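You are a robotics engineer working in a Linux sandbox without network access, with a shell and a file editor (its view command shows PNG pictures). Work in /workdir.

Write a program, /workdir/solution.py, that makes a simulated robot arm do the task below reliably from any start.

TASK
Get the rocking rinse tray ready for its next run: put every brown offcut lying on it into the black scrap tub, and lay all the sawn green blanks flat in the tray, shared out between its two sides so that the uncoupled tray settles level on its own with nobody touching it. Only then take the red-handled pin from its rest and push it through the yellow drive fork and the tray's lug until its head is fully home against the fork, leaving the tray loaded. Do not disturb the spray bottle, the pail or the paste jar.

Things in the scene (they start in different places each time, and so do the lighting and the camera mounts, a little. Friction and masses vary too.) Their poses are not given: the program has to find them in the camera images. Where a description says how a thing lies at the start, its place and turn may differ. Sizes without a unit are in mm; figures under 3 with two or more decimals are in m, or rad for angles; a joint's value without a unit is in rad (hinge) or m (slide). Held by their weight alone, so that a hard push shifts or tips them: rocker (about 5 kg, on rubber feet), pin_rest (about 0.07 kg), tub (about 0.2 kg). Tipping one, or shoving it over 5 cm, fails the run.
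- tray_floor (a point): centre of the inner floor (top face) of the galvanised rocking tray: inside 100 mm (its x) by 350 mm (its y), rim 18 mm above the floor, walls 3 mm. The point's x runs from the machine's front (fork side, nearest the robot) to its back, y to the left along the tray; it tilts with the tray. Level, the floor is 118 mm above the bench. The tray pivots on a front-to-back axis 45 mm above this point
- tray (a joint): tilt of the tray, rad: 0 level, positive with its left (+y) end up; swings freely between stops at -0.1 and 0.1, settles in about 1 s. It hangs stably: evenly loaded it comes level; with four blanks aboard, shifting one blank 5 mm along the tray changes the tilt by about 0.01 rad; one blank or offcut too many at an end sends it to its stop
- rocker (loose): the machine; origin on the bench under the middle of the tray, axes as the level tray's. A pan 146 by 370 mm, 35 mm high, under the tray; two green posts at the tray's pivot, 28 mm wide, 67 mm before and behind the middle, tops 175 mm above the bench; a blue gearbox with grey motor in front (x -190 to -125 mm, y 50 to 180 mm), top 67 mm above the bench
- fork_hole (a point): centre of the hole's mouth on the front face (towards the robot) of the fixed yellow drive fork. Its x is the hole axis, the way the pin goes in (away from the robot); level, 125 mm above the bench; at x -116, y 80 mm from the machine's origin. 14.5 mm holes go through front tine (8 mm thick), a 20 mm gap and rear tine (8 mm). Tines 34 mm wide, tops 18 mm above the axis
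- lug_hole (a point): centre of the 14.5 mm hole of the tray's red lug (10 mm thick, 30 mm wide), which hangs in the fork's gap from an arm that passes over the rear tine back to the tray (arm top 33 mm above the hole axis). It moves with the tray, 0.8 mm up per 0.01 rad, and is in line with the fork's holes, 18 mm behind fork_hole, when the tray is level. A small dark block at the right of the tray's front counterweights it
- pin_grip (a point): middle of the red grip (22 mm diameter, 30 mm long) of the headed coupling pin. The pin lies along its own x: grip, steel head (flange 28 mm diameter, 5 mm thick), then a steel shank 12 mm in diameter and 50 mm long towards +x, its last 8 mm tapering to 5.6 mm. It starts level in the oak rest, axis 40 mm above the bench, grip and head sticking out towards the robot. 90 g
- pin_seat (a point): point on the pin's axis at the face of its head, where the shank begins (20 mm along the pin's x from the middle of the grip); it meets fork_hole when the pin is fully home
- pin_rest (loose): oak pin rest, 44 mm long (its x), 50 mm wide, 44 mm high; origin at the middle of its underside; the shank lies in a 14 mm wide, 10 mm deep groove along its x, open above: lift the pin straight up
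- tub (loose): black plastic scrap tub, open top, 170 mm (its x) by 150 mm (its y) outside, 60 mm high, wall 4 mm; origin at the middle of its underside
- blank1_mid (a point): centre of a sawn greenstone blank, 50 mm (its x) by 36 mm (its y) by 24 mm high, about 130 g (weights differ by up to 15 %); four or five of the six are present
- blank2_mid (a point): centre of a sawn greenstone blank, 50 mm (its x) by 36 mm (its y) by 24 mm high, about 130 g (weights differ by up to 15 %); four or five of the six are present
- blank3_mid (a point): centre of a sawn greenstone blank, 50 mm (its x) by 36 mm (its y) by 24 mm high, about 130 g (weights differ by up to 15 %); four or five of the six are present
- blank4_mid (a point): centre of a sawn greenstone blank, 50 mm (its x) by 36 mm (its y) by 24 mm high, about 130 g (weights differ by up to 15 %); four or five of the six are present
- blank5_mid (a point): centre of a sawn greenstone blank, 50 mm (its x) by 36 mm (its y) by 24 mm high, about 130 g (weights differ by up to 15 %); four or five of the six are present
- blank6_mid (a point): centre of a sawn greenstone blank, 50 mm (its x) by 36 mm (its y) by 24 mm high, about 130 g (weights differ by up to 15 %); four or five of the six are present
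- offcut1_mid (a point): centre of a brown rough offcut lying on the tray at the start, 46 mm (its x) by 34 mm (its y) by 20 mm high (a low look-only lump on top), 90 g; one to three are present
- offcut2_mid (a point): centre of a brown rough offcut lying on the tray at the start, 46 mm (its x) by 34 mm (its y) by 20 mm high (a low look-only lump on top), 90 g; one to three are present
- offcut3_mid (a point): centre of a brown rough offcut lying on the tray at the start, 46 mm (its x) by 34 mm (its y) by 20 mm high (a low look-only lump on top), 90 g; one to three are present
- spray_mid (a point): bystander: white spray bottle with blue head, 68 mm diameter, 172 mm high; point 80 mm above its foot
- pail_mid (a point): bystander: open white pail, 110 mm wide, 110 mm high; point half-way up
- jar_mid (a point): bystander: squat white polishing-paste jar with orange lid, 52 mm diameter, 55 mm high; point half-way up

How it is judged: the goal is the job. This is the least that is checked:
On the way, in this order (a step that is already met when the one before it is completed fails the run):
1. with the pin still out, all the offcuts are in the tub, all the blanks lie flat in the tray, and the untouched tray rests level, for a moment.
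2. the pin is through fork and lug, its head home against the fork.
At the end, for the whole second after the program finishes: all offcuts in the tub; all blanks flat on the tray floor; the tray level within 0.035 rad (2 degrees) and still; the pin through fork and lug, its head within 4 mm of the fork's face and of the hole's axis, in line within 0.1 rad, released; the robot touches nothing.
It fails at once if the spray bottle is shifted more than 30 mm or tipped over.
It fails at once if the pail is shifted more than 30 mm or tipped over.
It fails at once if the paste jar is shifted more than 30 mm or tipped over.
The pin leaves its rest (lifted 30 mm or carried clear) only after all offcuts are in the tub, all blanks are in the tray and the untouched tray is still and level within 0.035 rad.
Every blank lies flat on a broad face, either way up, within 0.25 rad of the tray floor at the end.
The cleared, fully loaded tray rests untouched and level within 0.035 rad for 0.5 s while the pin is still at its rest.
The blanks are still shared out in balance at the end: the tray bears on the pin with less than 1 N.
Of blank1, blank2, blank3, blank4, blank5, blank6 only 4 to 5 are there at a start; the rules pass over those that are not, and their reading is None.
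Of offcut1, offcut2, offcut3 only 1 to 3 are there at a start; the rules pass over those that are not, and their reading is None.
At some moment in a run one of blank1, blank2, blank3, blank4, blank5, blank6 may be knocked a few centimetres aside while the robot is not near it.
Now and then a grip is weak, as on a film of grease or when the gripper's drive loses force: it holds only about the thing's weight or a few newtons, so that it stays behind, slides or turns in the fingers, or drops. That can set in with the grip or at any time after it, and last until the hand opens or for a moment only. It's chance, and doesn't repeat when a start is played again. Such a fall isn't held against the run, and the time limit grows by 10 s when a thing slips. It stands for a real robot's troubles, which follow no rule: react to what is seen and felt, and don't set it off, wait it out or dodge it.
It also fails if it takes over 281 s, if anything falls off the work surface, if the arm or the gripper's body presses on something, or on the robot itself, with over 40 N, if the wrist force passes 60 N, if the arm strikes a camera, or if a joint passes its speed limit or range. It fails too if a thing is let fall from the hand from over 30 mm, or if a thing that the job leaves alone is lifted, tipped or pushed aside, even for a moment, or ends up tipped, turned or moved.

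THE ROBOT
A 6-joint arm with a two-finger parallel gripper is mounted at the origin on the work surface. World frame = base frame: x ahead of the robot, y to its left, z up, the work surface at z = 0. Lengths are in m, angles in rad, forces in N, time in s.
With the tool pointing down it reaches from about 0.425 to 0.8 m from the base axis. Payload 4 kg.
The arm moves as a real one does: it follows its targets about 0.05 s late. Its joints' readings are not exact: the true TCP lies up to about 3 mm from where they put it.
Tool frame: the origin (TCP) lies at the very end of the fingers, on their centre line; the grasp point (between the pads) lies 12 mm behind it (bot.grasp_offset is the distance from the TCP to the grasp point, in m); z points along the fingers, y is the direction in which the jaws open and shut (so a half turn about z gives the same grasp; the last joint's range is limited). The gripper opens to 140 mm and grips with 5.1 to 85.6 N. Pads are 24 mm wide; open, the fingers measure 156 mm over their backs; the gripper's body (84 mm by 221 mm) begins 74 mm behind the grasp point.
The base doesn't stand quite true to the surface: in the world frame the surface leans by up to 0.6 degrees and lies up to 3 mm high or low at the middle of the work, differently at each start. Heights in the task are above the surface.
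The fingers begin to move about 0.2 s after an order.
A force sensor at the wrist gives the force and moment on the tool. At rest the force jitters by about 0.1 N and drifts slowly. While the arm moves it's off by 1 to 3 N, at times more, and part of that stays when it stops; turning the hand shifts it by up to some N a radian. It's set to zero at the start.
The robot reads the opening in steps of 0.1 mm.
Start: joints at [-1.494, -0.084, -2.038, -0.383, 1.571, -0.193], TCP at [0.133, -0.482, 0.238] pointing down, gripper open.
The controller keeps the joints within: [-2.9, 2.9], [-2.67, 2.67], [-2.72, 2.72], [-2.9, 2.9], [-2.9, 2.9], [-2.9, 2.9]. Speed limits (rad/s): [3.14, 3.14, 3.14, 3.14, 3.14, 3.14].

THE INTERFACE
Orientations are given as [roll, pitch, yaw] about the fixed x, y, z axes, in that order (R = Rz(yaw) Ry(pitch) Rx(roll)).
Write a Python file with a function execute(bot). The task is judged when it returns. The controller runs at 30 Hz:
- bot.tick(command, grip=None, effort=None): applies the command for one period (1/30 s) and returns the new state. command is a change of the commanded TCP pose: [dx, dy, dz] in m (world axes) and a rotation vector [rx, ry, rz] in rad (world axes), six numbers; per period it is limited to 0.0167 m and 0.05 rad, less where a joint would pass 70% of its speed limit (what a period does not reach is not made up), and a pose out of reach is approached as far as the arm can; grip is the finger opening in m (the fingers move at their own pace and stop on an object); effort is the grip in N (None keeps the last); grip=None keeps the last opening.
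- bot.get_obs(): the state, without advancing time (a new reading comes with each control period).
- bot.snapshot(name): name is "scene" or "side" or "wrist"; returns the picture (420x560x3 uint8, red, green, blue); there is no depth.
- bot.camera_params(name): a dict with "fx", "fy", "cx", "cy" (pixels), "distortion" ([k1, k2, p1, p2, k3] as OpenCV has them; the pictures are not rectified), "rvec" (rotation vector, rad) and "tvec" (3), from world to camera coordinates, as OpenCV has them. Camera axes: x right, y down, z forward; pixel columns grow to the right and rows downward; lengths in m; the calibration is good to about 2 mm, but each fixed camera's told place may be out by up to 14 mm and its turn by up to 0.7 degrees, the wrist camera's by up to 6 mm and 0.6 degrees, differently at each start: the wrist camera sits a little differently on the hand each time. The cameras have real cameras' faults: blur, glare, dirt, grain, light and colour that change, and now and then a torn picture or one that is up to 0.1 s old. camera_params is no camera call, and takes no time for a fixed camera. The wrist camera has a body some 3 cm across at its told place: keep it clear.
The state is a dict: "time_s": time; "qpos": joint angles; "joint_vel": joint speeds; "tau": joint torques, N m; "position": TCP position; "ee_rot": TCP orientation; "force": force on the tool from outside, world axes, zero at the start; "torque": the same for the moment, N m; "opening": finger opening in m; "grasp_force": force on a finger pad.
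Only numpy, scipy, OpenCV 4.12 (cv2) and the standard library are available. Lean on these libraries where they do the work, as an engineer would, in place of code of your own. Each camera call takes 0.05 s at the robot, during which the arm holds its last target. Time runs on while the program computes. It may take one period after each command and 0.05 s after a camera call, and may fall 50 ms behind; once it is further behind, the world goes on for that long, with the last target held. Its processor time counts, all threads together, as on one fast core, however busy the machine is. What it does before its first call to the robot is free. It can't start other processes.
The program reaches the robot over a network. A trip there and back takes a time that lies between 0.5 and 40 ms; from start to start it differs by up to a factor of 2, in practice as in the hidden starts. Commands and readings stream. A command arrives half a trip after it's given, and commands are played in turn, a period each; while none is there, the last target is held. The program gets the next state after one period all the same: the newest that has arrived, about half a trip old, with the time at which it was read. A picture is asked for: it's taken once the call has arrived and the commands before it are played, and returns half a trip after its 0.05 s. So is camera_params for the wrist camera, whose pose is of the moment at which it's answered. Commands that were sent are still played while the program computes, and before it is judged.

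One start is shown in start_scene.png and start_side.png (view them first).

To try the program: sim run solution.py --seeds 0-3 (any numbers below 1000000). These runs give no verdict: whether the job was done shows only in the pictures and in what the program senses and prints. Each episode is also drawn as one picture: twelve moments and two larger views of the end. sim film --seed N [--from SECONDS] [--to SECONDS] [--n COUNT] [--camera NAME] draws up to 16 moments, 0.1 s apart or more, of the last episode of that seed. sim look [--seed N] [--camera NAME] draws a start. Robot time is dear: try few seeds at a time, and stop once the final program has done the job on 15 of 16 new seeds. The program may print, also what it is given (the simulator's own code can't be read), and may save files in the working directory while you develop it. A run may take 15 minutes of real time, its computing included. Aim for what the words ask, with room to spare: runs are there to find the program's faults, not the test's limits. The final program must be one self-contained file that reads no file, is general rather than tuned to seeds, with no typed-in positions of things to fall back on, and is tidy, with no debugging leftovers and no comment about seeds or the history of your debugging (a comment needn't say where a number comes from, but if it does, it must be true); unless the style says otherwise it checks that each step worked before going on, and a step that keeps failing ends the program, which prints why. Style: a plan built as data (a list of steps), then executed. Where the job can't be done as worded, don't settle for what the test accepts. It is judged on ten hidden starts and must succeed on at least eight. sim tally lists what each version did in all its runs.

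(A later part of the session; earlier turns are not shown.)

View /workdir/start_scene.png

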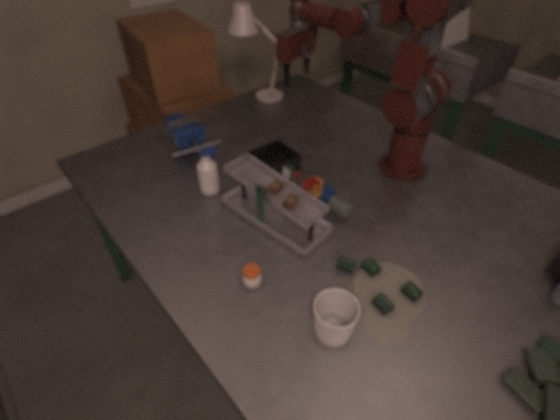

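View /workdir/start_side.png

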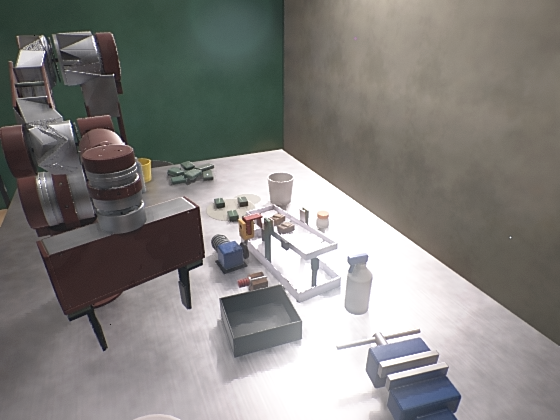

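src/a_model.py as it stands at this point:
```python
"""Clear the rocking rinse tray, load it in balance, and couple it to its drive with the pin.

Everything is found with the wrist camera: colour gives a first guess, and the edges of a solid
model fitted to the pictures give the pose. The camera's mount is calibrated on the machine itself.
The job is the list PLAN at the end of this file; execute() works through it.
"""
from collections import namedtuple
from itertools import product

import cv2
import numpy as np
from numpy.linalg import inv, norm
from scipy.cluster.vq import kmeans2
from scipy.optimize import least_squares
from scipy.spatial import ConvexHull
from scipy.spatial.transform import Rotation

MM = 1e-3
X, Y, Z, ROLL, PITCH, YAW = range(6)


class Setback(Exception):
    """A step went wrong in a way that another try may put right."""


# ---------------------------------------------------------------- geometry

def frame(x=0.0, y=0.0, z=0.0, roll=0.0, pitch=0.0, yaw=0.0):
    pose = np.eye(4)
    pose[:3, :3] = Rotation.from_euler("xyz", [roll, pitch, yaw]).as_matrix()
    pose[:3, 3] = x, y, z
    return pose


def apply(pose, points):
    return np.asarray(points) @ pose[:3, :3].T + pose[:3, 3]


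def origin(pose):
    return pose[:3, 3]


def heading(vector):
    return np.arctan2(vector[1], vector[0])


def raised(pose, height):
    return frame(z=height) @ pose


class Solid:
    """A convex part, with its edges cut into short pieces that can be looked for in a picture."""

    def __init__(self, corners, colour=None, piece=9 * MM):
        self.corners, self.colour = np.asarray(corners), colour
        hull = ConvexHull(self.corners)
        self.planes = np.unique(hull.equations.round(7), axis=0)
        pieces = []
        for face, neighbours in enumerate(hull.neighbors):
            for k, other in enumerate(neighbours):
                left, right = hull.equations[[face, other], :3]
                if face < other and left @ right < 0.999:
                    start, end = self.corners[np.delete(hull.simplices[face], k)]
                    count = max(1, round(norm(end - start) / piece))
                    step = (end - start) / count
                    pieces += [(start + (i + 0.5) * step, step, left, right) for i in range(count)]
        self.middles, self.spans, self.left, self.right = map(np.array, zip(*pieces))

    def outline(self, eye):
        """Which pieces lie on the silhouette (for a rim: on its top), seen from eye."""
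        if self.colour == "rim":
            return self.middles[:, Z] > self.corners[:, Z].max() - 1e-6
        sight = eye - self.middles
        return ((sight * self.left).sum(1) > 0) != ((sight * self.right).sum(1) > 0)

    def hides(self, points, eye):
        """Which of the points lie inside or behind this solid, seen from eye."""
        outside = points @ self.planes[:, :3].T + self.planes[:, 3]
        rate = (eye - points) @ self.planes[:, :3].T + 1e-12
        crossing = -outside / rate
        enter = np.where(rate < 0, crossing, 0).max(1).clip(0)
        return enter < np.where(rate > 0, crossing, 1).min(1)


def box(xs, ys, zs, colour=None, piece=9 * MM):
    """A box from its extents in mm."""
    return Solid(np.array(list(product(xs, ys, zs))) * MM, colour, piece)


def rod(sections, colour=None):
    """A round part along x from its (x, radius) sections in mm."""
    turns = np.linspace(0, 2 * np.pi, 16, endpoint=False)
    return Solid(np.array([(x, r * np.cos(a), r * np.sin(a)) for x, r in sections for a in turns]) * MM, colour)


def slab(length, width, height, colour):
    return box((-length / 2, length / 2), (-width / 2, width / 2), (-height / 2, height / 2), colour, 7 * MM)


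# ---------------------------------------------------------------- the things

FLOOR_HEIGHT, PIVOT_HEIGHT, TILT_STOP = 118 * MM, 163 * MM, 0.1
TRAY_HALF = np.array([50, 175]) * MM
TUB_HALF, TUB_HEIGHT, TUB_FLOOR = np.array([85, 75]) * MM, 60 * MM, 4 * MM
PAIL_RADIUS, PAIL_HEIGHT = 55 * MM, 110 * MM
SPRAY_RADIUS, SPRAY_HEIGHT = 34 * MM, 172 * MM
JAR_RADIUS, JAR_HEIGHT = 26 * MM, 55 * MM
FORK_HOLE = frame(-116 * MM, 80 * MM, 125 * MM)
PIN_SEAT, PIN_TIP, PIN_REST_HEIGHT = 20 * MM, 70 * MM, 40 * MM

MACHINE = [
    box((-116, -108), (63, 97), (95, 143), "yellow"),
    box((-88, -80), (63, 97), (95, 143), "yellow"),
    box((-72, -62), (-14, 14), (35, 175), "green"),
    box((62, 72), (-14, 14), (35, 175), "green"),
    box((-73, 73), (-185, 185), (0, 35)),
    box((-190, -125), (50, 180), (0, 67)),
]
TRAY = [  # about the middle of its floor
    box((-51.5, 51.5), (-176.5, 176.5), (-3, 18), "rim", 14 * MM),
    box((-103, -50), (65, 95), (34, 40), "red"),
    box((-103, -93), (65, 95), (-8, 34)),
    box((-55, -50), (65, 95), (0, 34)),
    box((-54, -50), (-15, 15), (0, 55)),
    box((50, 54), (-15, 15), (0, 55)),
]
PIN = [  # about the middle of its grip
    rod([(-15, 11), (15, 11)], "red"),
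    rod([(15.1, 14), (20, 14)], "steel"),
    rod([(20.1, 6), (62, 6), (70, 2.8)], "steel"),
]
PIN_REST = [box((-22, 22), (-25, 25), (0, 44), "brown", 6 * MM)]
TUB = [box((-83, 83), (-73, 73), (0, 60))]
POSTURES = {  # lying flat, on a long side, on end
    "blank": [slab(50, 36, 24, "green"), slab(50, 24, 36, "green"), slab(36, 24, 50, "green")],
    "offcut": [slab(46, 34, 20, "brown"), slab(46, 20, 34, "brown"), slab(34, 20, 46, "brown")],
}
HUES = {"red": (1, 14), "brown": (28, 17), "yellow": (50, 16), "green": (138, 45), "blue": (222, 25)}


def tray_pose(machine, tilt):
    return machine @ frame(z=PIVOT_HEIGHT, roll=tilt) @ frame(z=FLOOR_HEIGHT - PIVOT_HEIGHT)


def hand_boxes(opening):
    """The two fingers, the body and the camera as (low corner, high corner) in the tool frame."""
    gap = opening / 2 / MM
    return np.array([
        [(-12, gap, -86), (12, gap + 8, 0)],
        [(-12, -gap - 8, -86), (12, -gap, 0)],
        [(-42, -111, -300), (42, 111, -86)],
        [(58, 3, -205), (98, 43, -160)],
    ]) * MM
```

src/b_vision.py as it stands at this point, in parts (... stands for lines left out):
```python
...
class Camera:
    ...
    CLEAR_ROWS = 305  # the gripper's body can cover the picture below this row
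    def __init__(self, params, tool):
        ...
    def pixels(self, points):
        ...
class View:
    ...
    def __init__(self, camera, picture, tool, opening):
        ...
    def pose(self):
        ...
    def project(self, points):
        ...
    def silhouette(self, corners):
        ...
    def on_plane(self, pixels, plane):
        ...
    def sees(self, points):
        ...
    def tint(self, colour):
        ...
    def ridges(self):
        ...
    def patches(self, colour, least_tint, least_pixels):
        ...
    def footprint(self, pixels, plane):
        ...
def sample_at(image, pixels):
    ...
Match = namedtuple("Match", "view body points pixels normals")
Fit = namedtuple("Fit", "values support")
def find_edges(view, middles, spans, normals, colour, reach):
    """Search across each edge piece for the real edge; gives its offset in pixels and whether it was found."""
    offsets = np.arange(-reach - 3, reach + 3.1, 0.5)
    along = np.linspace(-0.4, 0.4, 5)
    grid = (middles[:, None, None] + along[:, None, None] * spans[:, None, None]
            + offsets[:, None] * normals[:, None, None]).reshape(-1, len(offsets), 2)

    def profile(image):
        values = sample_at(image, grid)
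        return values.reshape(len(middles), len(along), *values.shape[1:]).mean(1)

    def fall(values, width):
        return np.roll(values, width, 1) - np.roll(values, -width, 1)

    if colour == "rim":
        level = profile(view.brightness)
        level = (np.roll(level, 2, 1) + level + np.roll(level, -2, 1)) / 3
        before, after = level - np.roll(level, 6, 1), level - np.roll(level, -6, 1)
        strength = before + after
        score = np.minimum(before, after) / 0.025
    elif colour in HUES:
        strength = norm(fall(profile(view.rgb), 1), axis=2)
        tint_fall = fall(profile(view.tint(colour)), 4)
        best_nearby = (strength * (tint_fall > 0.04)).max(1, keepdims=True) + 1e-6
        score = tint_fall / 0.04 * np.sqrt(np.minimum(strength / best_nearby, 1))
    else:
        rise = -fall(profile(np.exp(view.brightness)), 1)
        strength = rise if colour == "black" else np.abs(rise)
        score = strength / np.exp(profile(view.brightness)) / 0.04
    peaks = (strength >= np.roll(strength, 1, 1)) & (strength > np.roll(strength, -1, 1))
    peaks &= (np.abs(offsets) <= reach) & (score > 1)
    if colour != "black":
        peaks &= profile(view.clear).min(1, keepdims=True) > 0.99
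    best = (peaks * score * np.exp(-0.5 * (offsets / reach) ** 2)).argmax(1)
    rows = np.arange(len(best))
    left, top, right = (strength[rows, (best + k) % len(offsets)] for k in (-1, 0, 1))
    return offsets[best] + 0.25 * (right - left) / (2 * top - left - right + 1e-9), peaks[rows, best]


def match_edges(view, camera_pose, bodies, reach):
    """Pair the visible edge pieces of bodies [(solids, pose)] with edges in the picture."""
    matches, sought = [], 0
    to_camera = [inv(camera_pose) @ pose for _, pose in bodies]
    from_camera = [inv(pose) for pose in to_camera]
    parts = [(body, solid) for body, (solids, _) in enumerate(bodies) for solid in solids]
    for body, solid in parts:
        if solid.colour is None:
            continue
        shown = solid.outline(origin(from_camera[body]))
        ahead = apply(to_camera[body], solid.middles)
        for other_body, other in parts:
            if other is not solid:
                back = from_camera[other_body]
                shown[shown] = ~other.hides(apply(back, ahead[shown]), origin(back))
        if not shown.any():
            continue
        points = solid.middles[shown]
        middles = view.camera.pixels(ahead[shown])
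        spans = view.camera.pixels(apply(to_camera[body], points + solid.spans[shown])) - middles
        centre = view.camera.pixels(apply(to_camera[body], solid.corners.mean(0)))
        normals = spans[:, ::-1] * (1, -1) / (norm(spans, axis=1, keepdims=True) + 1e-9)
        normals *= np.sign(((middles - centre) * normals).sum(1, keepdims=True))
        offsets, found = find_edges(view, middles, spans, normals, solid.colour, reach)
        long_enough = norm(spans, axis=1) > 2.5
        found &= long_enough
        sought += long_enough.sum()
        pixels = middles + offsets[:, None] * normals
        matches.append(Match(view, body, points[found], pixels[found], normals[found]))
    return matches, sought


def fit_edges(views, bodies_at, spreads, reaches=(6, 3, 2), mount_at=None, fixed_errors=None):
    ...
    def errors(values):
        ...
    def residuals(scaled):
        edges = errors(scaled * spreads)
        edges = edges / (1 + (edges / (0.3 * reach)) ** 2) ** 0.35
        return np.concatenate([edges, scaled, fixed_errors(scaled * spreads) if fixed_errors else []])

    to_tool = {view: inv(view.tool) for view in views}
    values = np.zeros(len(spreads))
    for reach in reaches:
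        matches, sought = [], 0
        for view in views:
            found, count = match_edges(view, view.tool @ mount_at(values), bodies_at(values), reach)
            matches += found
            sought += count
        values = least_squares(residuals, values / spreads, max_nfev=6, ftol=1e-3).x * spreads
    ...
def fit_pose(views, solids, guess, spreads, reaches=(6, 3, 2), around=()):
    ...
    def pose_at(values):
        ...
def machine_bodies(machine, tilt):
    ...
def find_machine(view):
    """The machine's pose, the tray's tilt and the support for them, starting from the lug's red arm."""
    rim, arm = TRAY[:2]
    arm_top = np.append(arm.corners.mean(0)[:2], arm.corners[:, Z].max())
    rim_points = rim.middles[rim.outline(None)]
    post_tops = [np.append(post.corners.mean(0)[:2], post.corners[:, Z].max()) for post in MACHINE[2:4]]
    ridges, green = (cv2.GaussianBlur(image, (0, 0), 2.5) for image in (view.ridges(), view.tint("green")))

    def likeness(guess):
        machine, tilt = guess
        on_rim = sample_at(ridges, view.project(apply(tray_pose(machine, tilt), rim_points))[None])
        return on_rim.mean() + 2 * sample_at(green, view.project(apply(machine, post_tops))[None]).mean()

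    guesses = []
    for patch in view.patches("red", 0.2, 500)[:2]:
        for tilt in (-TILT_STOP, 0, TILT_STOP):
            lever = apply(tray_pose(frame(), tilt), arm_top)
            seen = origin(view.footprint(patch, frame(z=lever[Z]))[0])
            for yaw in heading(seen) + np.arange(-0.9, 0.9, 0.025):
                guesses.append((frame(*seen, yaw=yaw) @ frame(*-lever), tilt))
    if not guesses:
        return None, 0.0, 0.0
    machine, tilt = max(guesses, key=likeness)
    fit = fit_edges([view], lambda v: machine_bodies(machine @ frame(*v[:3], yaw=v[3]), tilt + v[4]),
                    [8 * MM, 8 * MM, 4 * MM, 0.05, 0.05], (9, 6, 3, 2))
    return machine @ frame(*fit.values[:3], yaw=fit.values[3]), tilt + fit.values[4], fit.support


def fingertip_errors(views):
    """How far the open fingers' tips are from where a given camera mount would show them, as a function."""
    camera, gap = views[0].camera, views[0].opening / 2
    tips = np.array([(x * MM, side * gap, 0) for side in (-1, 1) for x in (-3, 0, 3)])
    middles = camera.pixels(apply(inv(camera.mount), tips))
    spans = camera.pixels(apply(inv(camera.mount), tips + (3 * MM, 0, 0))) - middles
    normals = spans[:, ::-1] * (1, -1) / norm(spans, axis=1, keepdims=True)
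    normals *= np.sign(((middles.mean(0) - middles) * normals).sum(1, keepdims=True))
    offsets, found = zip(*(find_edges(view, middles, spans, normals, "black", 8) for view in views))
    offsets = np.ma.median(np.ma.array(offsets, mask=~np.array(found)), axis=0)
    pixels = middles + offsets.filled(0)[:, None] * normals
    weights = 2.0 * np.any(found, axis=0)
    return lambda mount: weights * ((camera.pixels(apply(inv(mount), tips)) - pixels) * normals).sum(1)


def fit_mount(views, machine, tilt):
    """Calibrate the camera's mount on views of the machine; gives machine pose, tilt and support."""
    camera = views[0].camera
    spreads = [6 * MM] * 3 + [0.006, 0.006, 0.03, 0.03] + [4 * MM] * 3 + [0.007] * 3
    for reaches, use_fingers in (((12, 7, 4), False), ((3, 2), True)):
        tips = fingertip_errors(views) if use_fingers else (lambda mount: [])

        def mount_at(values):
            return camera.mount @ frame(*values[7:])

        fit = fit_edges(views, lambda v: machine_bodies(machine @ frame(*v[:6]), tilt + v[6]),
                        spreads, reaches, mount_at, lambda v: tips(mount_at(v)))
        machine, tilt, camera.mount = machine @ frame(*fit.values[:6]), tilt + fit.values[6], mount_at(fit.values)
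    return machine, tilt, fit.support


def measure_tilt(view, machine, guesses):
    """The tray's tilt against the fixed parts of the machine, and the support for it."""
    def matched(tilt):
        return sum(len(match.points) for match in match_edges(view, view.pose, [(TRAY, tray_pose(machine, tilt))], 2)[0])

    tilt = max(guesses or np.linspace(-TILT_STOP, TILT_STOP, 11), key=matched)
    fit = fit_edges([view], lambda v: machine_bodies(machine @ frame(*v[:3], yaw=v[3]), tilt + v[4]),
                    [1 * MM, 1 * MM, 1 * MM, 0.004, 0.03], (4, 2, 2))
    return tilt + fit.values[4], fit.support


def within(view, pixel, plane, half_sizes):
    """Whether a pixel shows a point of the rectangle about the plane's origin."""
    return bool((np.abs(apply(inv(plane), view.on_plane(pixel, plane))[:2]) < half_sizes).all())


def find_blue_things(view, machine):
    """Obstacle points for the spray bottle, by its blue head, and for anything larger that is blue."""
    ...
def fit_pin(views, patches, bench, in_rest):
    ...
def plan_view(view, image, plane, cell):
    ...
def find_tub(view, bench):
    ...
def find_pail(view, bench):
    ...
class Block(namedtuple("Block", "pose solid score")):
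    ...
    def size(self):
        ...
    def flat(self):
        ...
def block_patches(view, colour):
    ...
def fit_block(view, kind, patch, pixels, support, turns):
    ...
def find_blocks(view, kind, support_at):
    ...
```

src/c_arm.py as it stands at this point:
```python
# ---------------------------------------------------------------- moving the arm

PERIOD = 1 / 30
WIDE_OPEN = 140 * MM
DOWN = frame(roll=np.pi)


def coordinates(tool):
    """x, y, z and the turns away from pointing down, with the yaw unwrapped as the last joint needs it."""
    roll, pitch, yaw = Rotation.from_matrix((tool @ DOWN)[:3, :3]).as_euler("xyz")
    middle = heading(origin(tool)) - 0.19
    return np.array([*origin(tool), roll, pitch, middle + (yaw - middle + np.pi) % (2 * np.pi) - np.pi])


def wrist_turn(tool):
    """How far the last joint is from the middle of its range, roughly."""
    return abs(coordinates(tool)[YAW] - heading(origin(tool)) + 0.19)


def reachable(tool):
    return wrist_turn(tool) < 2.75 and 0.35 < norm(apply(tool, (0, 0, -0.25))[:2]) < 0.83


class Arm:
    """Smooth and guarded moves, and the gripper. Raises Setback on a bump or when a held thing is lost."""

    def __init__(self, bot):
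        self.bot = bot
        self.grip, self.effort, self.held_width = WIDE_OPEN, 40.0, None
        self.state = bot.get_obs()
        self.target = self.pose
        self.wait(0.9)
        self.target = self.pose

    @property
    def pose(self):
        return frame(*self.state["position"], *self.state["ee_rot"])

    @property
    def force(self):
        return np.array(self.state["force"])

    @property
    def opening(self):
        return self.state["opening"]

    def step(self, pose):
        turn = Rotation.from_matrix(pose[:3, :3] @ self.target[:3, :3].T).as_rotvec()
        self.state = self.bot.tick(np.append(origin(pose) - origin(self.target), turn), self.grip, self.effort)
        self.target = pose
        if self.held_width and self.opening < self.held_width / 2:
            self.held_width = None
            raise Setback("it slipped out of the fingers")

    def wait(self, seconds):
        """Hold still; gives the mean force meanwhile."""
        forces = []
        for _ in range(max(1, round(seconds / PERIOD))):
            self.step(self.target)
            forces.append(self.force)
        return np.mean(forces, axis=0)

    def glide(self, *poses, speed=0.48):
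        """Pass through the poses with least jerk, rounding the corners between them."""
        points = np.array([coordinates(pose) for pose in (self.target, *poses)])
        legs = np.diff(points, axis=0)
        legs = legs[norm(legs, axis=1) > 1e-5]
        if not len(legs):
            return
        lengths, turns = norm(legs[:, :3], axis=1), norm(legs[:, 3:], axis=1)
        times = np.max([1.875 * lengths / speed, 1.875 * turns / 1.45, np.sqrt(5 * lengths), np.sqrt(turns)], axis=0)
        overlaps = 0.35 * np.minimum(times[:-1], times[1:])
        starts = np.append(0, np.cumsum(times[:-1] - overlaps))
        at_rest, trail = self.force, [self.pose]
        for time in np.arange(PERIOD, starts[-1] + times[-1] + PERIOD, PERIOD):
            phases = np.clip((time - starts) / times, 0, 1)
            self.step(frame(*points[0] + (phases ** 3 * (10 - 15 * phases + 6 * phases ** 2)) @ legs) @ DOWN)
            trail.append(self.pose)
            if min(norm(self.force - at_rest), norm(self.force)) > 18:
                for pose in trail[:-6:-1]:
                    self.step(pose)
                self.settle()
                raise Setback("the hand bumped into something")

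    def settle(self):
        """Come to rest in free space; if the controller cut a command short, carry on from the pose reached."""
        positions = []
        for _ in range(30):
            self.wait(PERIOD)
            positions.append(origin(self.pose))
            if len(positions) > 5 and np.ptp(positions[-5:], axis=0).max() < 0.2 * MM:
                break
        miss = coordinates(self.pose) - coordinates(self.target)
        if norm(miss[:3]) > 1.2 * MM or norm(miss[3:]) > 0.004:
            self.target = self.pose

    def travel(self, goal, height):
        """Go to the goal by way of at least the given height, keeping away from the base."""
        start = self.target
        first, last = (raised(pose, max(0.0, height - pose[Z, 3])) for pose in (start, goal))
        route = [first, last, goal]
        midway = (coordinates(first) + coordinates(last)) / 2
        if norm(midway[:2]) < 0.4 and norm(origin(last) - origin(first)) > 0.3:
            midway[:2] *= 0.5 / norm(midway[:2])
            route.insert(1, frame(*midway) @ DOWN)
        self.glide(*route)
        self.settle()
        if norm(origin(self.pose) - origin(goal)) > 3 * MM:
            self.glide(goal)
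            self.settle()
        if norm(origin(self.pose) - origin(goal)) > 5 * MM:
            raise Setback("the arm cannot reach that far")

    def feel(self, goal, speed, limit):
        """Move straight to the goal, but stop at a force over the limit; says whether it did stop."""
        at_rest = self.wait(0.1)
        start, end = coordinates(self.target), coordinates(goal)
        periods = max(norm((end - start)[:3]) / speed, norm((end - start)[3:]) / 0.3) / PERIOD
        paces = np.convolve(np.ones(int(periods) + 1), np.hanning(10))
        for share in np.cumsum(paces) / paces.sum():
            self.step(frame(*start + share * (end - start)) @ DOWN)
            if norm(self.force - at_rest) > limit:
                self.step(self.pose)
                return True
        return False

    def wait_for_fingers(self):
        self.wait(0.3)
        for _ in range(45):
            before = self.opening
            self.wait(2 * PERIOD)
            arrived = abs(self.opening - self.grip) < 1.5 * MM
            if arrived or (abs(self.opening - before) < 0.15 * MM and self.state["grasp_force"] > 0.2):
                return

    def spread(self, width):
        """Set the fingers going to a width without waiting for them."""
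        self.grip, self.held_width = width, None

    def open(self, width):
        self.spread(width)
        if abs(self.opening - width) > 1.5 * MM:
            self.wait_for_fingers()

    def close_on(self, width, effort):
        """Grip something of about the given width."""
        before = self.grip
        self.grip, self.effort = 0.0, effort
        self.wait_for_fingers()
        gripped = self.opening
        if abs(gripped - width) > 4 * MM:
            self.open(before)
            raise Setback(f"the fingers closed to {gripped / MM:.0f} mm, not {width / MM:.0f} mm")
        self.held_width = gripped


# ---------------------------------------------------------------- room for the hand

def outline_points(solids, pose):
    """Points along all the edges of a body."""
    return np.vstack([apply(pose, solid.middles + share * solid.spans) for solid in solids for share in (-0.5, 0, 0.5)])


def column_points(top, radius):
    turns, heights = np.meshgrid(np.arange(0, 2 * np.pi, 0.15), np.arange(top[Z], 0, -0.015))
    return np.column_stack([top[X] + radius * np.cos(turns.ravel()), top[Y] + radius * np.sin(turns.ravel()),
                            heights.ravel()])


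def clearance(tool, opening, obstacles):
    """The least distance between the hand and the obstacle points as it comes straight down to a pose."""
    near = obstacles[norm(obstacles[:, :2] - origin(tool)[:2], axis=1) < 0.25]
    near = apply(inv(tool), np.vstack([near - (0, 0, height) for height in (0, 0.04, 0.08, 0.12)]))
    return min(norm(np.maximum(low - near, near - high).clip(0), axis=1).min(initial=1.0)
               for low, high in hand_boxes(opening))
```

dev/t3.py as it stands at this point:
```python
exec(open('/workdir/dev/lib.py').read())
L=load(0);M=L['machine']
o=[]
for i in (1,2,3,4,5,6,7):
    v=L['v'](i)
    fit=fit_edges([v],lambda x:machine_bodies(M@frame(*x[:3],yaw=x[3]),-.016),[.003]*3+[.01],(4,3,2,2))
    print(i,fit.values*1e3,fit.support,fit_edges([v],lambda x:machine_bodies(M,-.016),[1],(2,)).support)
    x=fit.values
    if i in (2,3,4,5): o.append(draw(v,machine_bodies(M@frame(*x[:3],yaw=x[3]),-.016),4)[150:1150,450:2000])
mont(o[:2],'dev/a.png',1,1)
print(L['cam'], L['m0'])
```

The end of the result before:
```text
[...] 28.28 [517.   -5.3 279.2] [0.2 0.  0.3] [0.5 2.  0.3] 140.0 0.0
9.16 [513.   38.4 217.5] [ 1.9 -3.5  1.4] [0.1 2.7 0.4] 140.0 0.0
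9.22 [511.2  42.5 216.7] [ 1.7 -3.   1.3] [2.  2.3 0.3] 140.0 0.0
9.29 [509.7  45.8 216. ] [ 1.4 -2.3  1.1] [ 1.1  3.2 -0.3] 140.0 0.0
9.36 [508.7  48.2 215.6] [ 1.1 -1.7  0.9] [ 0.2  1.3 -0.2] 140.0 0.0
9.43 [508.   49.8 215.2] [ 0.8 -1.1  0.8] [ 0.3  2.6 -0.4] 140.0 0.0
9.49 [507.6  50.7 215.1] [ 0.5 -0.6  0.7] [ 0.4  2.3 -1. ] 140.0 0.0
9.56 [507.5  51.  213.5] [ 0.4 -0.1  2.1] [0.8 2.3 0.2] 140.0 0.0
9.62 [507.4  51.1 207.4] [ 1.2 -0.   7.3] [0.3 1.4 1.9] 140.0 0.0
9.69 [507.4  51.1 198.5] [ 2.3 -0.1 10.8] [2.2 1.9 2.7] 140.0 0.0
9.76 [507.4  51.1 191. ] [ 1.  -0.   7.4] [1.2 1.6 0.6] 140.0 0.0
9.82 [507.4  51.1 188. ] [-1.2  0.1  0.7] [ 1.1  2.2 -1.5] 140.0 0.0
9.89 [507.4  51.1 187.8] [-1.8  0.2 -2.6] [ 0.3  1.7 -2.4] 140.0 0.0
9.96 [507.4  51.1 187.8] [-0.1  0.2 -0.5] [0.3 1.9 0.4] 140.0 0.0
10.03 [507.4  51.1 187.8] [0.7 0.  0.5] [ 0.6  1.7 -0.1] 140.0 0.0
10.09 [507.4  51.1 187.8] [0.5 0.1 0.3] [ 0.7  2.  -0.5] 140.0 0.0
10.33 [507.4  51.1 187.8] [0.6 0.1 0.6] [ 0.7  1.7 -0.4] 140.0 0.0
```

```bash
cd /workdir; python3 - <<'E'
exec(open('dev/ed.py').read())
with F('a_model.py') as f:
    f.r('''lie on the silhouette (for a rim: on its top), seen from eye."""
        if self.colour == "rim":
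            return self.middles[:, Z] > self.corners[:, Z].max() - 1e-6
''','''lie on the silhouette, seen from eye."""
''')
    f.between("MACHINE = [","PIN = [",'''FORK = [box((-116, -108), (63, 97), (85, 143), "yellow"), box((-88, -80), (63, 97), (85, 143), "yellow")]
POSTS = [box((-71, -63.5), (-14, 14), (35, 175), "green", 9 * MM), box((63.5, 71), (-14, 14), (35, 175), "green", 9 * MM)]
PAN = box((-73, 73), (-185, 185), (0, 35), "steel", 14 * MM)
GEARBOX = box((-188, -126), (51, 109), (8, 64), "blue")
MOTOR = box((-183, -131), (109, 180), (8, 65))
MACHINE = [*FORK, *POSTS, PAN, GEARBOX, MOTOR]

TROUGH = box((-53, 53), (-178, 178), (-3, 18), "steel", 10 * MM)
LUG_ARM = box((-103, -48), (65, 95), (39, 40), "red")
LUG = [LUG_ARM, box((-103, -93), (65, 95), (-8, 38.9)), box((-53, -48), (65, 95), (0, 38.9))]
HANGERS = [box((-55, -50), (-15, 15), (0, 56)), box((50, 55), (-15, 15), (0, 56))]
COUNTERWEIGHT = box((-67, -53.1), (-96, -64), (-5, 16))
TRAY = [TROUGH, *LUG, *HANGERS, COUNTERWEIGHT]  # about the middle of its floor

''')
    f.s=f.s.replace("piece=9 * MM","piece=6 * MM")
with F('b_vision.py') as f:
    f.between('    if colour == "rim":',"        strength = norm(fall",'    if colour in HUES:\n')
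    f.r("        if solid.colour is None:\n","        if solid.colour is None or (solid.colour == \"steel\" and reach > 4):  # grey edges are easily mistaken\n")
    f.between("    rim, arm = TRAY[:2]","    guesses = []",'''    def top_of(solid):
        return np.append(solid.corners.mean(0)[:2], solid.corners[:, Z].max())

    tints = {colour: cv2.GaussianBlur(view.tint(colour), (0, 0), blur) for colour, blur in (("green", 4), ("blue", 12))}

    def likeness(guess):
        return sum(sample_at(tints[part.colour], view.project(apply(guess[0], [[top_of(part)]]))).item()
                   for part in (*POSTS, GEARBOX))

''')
    f.r("arm_top)\n            seen","top_of(LUG_ARM))\n            seen")
    f.r("0.05, 0.05], (9, 6, 3, 2))","0.05, 0.05], (12, 8, 5, 3, 2))")
    f.r("views[0].camera, views[0].opening / 2\n","views[0].camera, views[0].opening / 2 + 0.55 * MM  # the pads' edges are rounded\n")
    f.r("(((12, 7, 4), False), ((3, 2), True))","(((16, 10, 6), False), ((5, 3, 2, 2), True))")
    f.r("least_squares(residuals, values / spreads, max_nfev=6, ftol=1e-3)","least_squares(residuals, values / spreads, method=\"lm\", ftol=1e-3, diff_step=None)".replace(", diff_step=None",""))
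    f.between("def measure_tilt","def within",'''def measure_tilt(view, machine, guesses):
    """The tray's tilt against the fixed parts of the machine, and the support for it."""
    def matched(tilt):
        matches, _ = match_edges(view, view.pose, [([TROUGH, LUG_ARM], tray_pose(machine, tilt))], 1)
        return sum(len(match.points) for match in matches)

    tilt = max(guesses or np.linspace(-TILT_STOP, TILT_STOP, 21), key=matched)
    fit = fit_edges([view], lambda v: machine_bodies(machine @ frame(*v[:3], yaw=v[3]), tilt + v[4]),
                    [1 * MM, 1 * MM, 1 * MM, 0.004, 0.03], (3, 2, 1.5))
    return tilt + fit.values[4], fit.support


''')
with F('d_job.py') as f: f.r("TRAY[1:4]","LUG")
with F('c_arm.py') as f:
    f.r("        self.wait(0.9)\n        self.target = self.pose\n","")
    f.r("np.sqrt(5 * lengths), np.sqrt(turns)]","0.45 + np.sqrt(2 * lengths)]")
    f.between("        positions = []\n","    def travel",'''        def astray():
            miss = coordinates(self.pose) - coordinates(self.target)
            return norm(miss[:3]) > 1.0 * MM or norm(miss[3:]) > 0.004

        positions = []
        for _ in range(30):
            self.wait(PERIOD)
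            positions.append(origin(self.pose))
            if len(positions) > 4 and np.ptp(positions[-5:], axis=0).max() < 0.25 * MM:
                break
        if astray():
            self.wait(0.4)
        if astray():
            self.target = self.pose

''')
E
cat > dev/t5.py <<'E'
exec(open('/workdir/dev/lib.py').read())
TZ=[(.1469,.1790,.0048),(.1452,.1765,.0026),(.1478,.1795,.0048)]
for tag,tz in zip(('p0','p1','p4'),TZ):
    for sub in ([1,2,3,4,5],[1,9,8,6],[1,8,7,6],[1,9,8,7,6],[1,10,9,8],range(1,12)):
        L=load(tag,False);V=[L['v'](i) for i in sub];t0=time.process_time()
        M,t,s0=find_machine(V[0]);M,t,s=fit_mount(V,M,t)
        print(sub,p6(M),round(t,4),round(s0,2),round(s,2),(origin(L['camera'].mount)-origin(L['m0'])),'touch',np.array(tz)-apply(M,[(-.112,.08,.143),(.067,0,.175),(-.16,.225,0)])[:,2],round(time.process_time()-t0,2))
    print(np.array([measure_tilt(v,M,[]) for v in V]).T)
T=L['T'];q=T[:,12:18];P=T[:,4:7]
a1=q[:,1];a2=q[:,1]-q[:,2];a3=a2+q[:,3]
r=P[:,0]*np.cos(q[:,0])+P[:,1]*np.sin(q[:,0])
A=np.c_[np.ones(len(q)),np.sin(a1),np.cos(a1),np.sin(a2),np.cos(a2),np.sin(a3),np.cos(a3)*np.sin(q[:,4]),np.cos(a3)];c=np.linalg.lstsq(A,r,rcond=None)[0];print(c,np.std(A@c-r))
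E
OPENBLAS_NUM_THREADS=1 python3 dev/t5.py
```

```text
[1, 2, 3, 4, 5] [ 0.6196 -0.1481  0.0039  0.0037 -0.0012 -0.1449] -0.0215 0.72 0.49 [ 0.0035 -0.0021  0.0024] touch [-0.0001  0.0001  0.0003] 0.71
[1, 9, 8, 6] [ 0.6194 -0.1482  0.004   0.0045  0.0005 -0.1447] -0.0206 0.72 0.6 [ 0.0039 -0.002   0.0024] touch [-0.0005  0.0001 -0.0002] 0.63
[1, 8, 7, 6] [ 0.6192 -0.1484  0.0039  0.0034  0.0013 -0.1451] -0.0202 0.72 0.61 [ 0.0039 -0.0021  0.0024] touch [-0.0004  0.0002 -0.0001] 0.54
[1, 9, 8, 7, 6] [ 0.6193 -0.1484  0.0041  0.0035  0.0011 -0.1442] -0.0194 0.72 0.6 [ 0.004  -0.0022  0.0024] touch [-0.0006 -0.     -0.0003] 0.72
[1, 10, 9, 8] [ 0.6196 -0.1481  0.0041  0.0057 -0.0006 -0.1461] -0.0226 0.72 0.56 [ 0.003  -0.0019  0.0023] touch [-0.0006 -0.0001 -0.0005] 0.58
range(1, 12) [ 0.6195 -0.1482  0.0039  0.0039 -0.0006 -0.1453] -0.0221 0.72 0.52 [ 0.0034 -0.0022  0.0023] touch [-0.0002  0.0001  0.0001] 1.31
[[-0.0172 -0.0227 -0.0243 -0.0293 -0.0189 -0.0223 -0.0221 -0.0228 -0.0108 -0.025  -0.0207]
 [ 0.6985  0.5     0.4087  0.4221  0.4517  0.588   0.5654  0.5981  0.5688  0.4298  0.6733]]
[1, 2, 3, 4, 5] [ 0.628  -0.0158  0.0014  0.0015  0.0086  0.1356] 0.0533 0.63 0.51 [0.0027 0.0049 0.0014] touch [-0.0003  0.0007 -0.0005] 0.76
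[1, 9, 8, 6] [ 0.6278 -0.0164  0.0014 -0.0008  0.0107  0.137 ] 0.054 0.63 0.61 [0.0031 0.0046 0.0015] touch [-0.0003  0.0009 -0.0003] 0.69
[1, 8, 7, 6] [ 0.6279 -0.0162  0.0014  0.0007  0.009   0.1348] 0.0537 0.63 0.63 [0.0034 0.0048 0.0015] touch [-0.0003  0.0007 -0.0005] 0.69
[1, 9, 8, 7, 6] [ 0.628  -0.0164  0.0014 -0.0012  0.0099  0.137 ] 0.055 0.63 0.61 [0.003  0.0046 0.0014] touch [-0.0002  0.0007 -0.0001] 0.82
[1, 10, 9, 8] [ 0.6279 -0.0162  0.0014 -0.0004  0.0099  0.1362] 0.0543 0.63 0.59 [0.0025 0.0048 0.0013] touch [-0.0003  0.0007 -0.0003] 0.62
range(1, 12) [ 0.628  -0.0161  0.0015 -0.0005  0.009   0.1364] 0.0534 0.63 0.55 [0.0027 0.0045 0.0013] touch [-0.0003  0.0006 -0.0002] 1.32
[[0.0533 0.0555 0.0328 0.043  0.0594 0.0535 0.051  0.0334 0.0519 0.051  0.0557]
 [0.733  0.5941 0.4369 0.4516 0.5    0.5297 0.6122 0.6872 0.5364 0.4509 0.7122]]
[1, 2, 3, 4, 5] [ 0.6652  0.0313  0.0042 -0.004   0.0065 -0.1287] -0.1034 0.77 0.56 [-0.      0.0013 -0.0038] touch [0.0002 0.0008 0.0005] 0.6
[1, 9, 8, 6] [ 0.6657  0.0312  0.0045 -0.0024  0.0046 -0.128 ] -0.1051 0.77 0.69 [-0.001   0.0009 -0.0042] touch [-0.      0.0003  0.0001] 0.52
[1, 8, 7, 6] [ 0.6657  0.0311  0.0044 -0.0024  0.0042 -0.1284] -0.1035 0.77 0.73 [-0.0006  0.001  -0.0041] touch [0.0001 0.0003 0.0002] 0.53
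[1, 9, 8, 7, 6] [ 0.6656  0.031   0.0045 -0.0037  0.0048 -0.1284] -0.1033 0.77 0.7 [-0.0008  0.0009 -0.0041] touch [0.     0.0003 0.0003] 0.6
[1, 10, 9, 8] [ 0.6652  0.0311  0.0042 -0.0045  0.0075 -0.1281] -0.1027 0.77 0.66 [-0.0001  0.0011 -0.0039] touch [0.0001 0.0008 0.0004] 0.57
range(1, 12) [ 0.6655  0.0311  0.0044 -0.0052  0.0056 -0.1262] -0.1028 0.77 0.6 [-0.0005  0.0008 -0.0041] touch [0.0002 0.0005 0.0006] 1.22
[[-0.1035 -0.0974 -0.0982 -0.1067 -0.0979 -0.1034 -0.0993 -0.1034 -0.0983 -0.1019 -0.1027]
 [ 0.8037  0.5446  0.3843  0.582   0.5273  0.6036  0.7755  0.75    0.5659  0.5179  0.7772]]
[ 0.      0.3155  0.      0.3128  0.      0.2271  0.2605 -0.    ] 1.4581578815528969e-16
```

```bash
cd /workdir; cat > dev/t6.py <<'E'
exec(open('/workdir/dev/lib.py').read())
o=[]
for tag in ('p0','p1'):
    L=load(tag,False);V=[L['v'](i) for i in range(1,12)]
    M,t,s0=find_machine(V[0]);M,t,s=fit_mount(V,M,t);v=V[7]
    for d in np.arange(-.03,.031,.01):
        fit = fit_edges([v], lambda x: machine_bodies(M @ frame(*x[:3], yaw=x[3]), t+d + x[4]),[1 * MM, 1 * MM, 1 * MM, 0.004, 0.03], (3, 2, 1.5));print(round(d,2),fit.values+[0,0,0,0,d],fit.support)
    o.append(draw(v,machine_bodies(M,t),3)[:900])
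mont(o,'dev/a.png',1)
E
OPENBLAS_NUM_THREADS=1 python3 dev/t6.py
```

View /workdir/dev/a.png

```text
-0.03 [-0.     -0.0001 -0.0004 -0.0005 -0.0222] 0.5857142857142857
-0.02 [-0.     -0.0001 -0.0002 -0.0001  0.0003] 0.5980861244019139
-0.01 [-0.     -0.     -0.0002 -0.0002 -0.0004] 0.5933014354066986
0.0 [-0.     -0.0002 -0.0002 -0.0002  0.0009] 0.5885167464114832
0.01 [-0.     -0.0001 -0.0001 -0.0002  0.0002] 0.583732057416268
0.02 [-0.     -0.0002 -0.0001 -0.0002  0.0012] 0.5885167464114832
0.03 [-0.0001  0.0002 -0.0006  0.002   0.0236] 0.5550239234449761
-0.03 [-0.0002 -0.     -0.0006  0.0011 -0.0204] 0.6869158878504673
-0.02 [-0.0002 -0.     -0.0006  0.0012 -0.0198] 0.6869158878504673
-0.01 [-0.0001 -0.     -0.0006  0.0011 -0.0023] 0.7089201877934272
0.0 [ 0.     -0.0003 -0.0001 -0.0001  0.0037] 0.6883720930232559
0.01 [ 0.     -0.0003 -0.0001 -0.0001  0.0039] 0.6898148148148148
0.02 [ 0.     -0.0003 -0.0001 -0.      0.004 ] 0.6869158878504673
0.03 [ 0.0002 -0.0003  0.0002 -0.0009  0.0308] 0.6203703703703703
```

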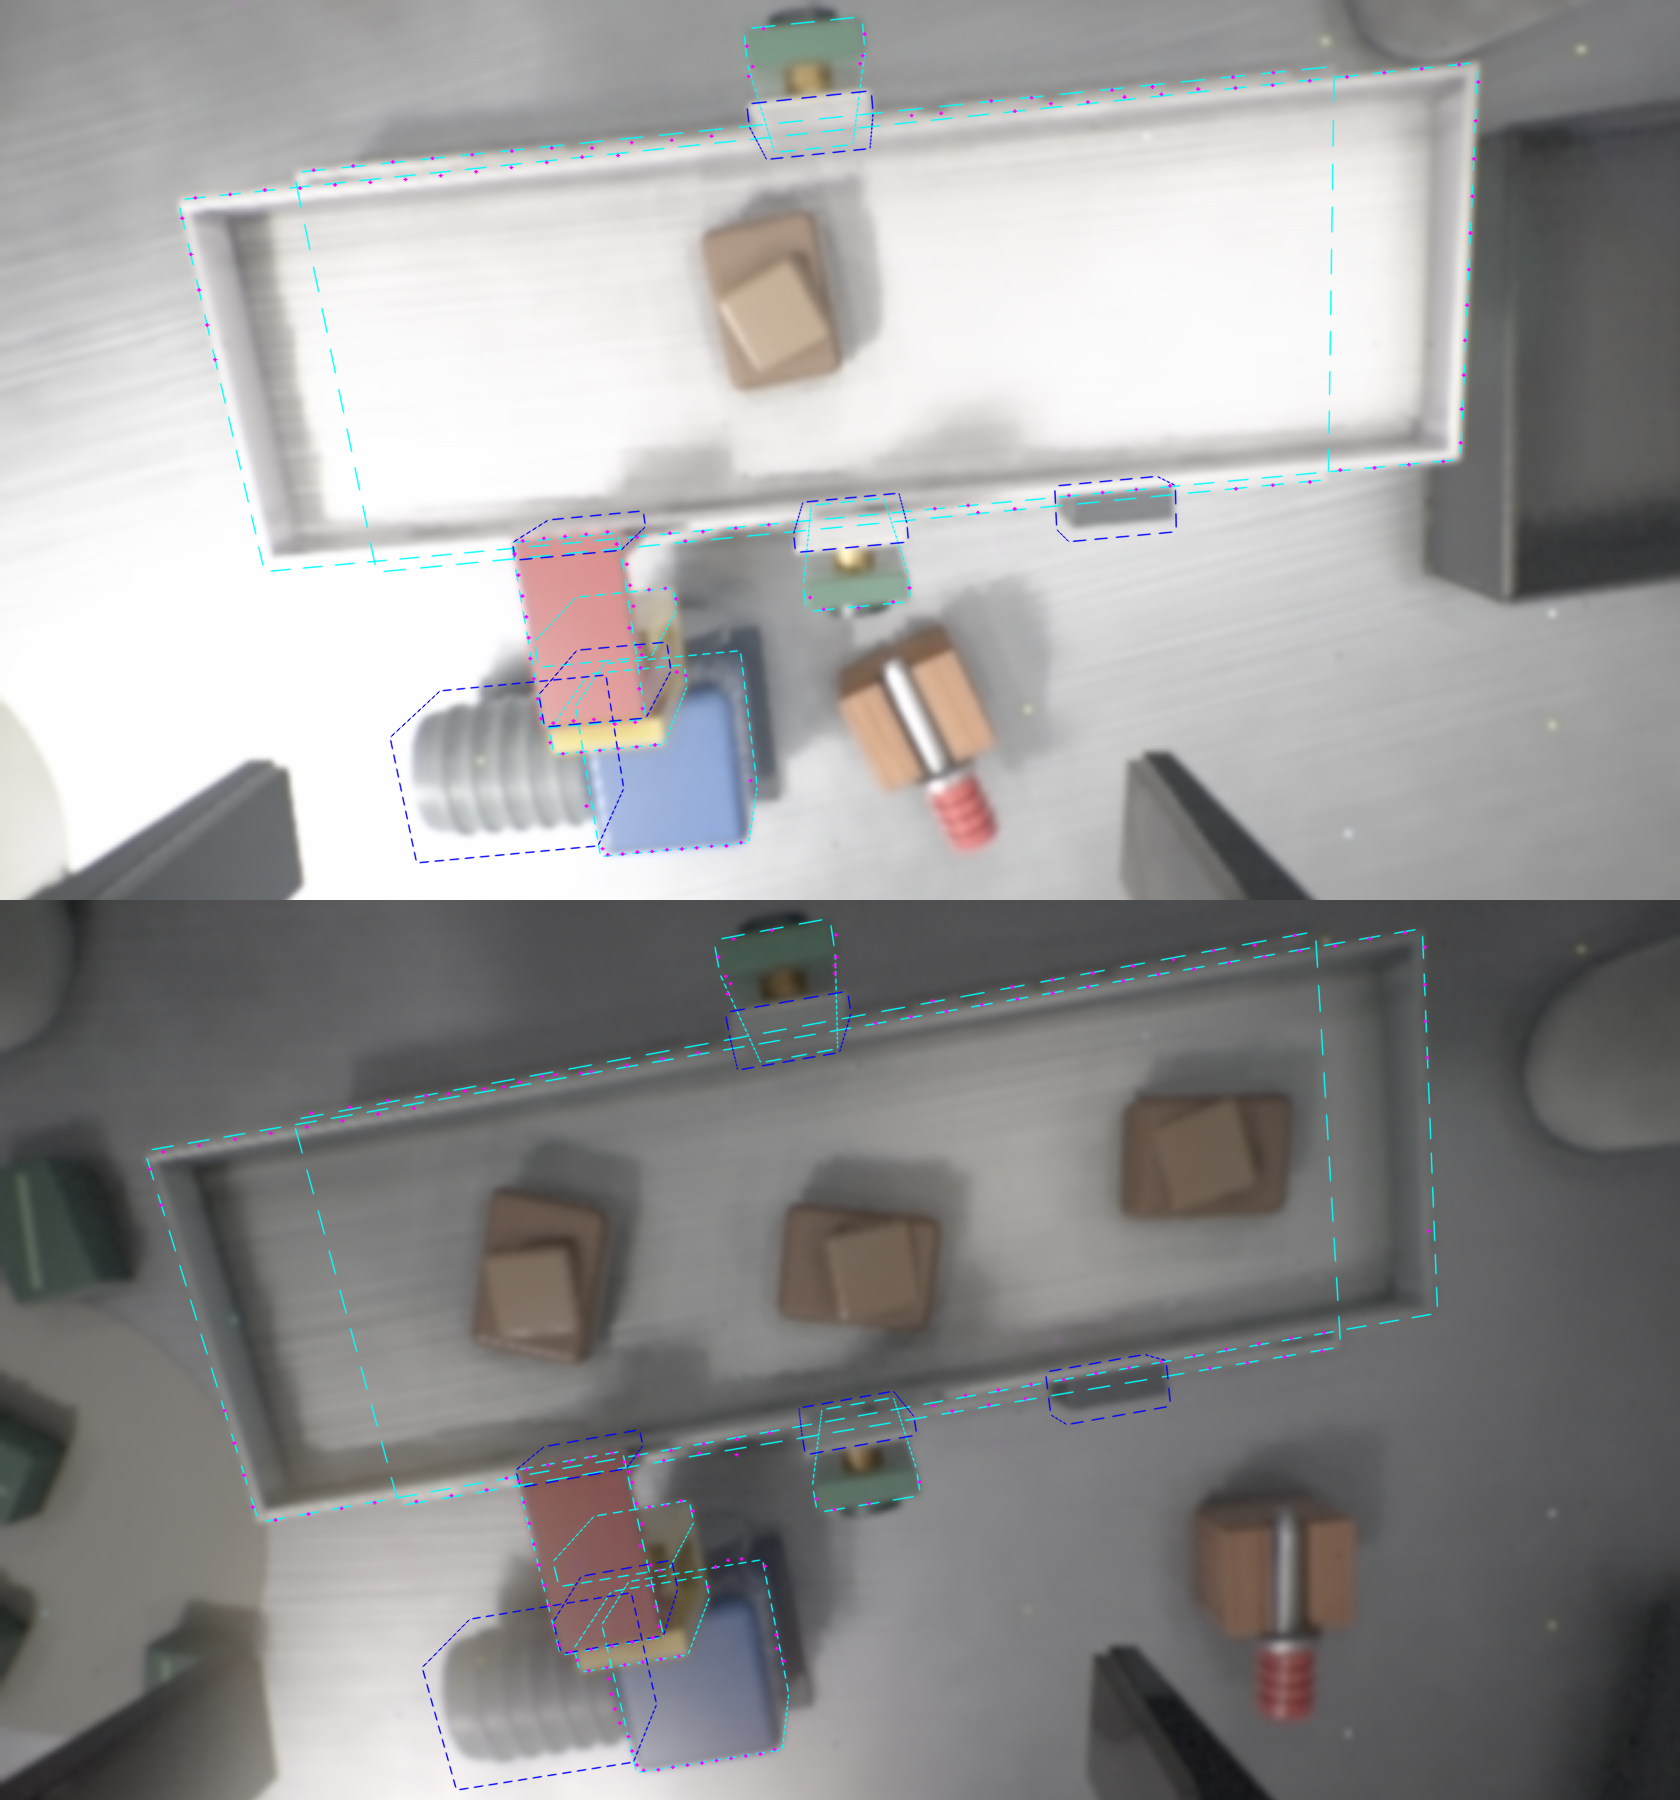

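```bash
cd /workdir; python3 - <<'E'
exec(open('dev/ed.py').read())
with F('a_model.py') as f:
    f.r('LUG_ARM = box','INNER_RIM = box((-50, 50), (-175, 175), (18.1, 18.2), "steel", 10 * MM)\nLUG_ARM = box')
    f.r("[TROUGH, *LUG","[TROUGH, INNER_RIM, *LUG")
    f.r("(-67, -53.1), (-96, -64), (-5, 16)","(-63, -53.1), (-95, -65), (-3, 16)")
with F('b_vision.py') as f:
    f.r("[([TROUGH, LUG_ARM], tray","[([TROUGH, INNER_RIM], tray")
    f.r("[1 * MM, 1 * MM, 1 * MM, 0.004, 0.03], (3, 2, 1.5))","[0.3 * MM, 0.3 * MM, 0.5 * MM, 0.002, 0.03], (2, 1.5, 1.5))")
E
sed -i 's/for sub in (.*/for sub in ([1,8,7,6],[1,11,7,6]):/; s/for v in V\]).T/for v in map(L["v"],range(1,12))]).T/' dev/t5.py; OPENBLAS_NUM_THREADS=1 python3 dev/t5.py
```

```text
[1, 8, 7, 6] [ 0.6192 -0.1482  0.0034  0.0041  0.0016 -0.1451] -0.022 0.53 0.58 [ 0.0037 -0.002   0.0025] touch [-0.      0.0007  0.0002] 0.67
[1, 11, 7, 6] [ 0.6191 -0.1484  0.0033  0.0036  0.0023 -0.1462] -0.0215 0.53 0.58 [ 0.0039 -0.002   0.0025] touch [0.0001 0.0009 0.0004] 0.69
[[-0.0162 -0.0245 -0.0399 -0.0307 -0.0176 -0.0223 -0.0167 -0.0219 -0.0093 -0.0218 -0.0215]
 [ 0.6341  0.4192  0.3017  0.3769  0.3971  0.5479  0.5265  0.6934  0.398   0.4183  0.6549]]
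[1, 8, 7, 6] [ 0.6278 -0.0161  0.001   0.001   0.0094  0.1343] 0.0543 0.73 0.68 [0.0034 0.0048 0.0015] touch [ 0.0001  0.0012 -0.0001] 0.69
[1, 11, 7, 6] [ 0.6277 -0.0164  0.0009 -0.0008  0.0099  0.1344] 0.0545 0.73 0.67 [0.0035 0.0047 0.0015] touch [0.0003 0.0013 0.0003] 0.71
[[0.0564 0.0544 0.0594 0.0443 0.0618 0.0542 0.0552 0.0568 0.0533 0.0549 0.0546]
 [0.7849 0.5172 0.3819 0.4239 0.4431 0.596  0.6285 0.7584 0.5081 0.4801 0.6961]]
[1, 8, 7, 6] [ 0.6657  0.0311  0.0044 -0.0024  0.0042 -0.1274] -0.102 0.71 0.67 [-0.0006  0.0009 -0.0041] touch [0.0001 0.0004 0.0003] 0.67
[1, 11, 7, 6] [ 0.6657  0.031   0.0044 -0.0029  0.0042 -0.1262] -0.0994 0.71 0.67 [-0.0004  0.0008 -0.0041] touch [0.0002 0.0004 0.0004] 0.65
[[-0.1003 -0.0952 -0.0975 -0.1051 -0.0925 -0.1001 -0.0993 -0.1033 -0.0977 -0.1025 -0.0997]
 [ 0.7264  0.4276  0.3289  0.4465  0.4299  0.5705  0.6846  0.699   0.5068  0.4752  0.6989]]
[ 0.      0.3155  0.      0.3128  0.      0.2271  0.2605 -0.    ] 1.4581578815528969e-16
```

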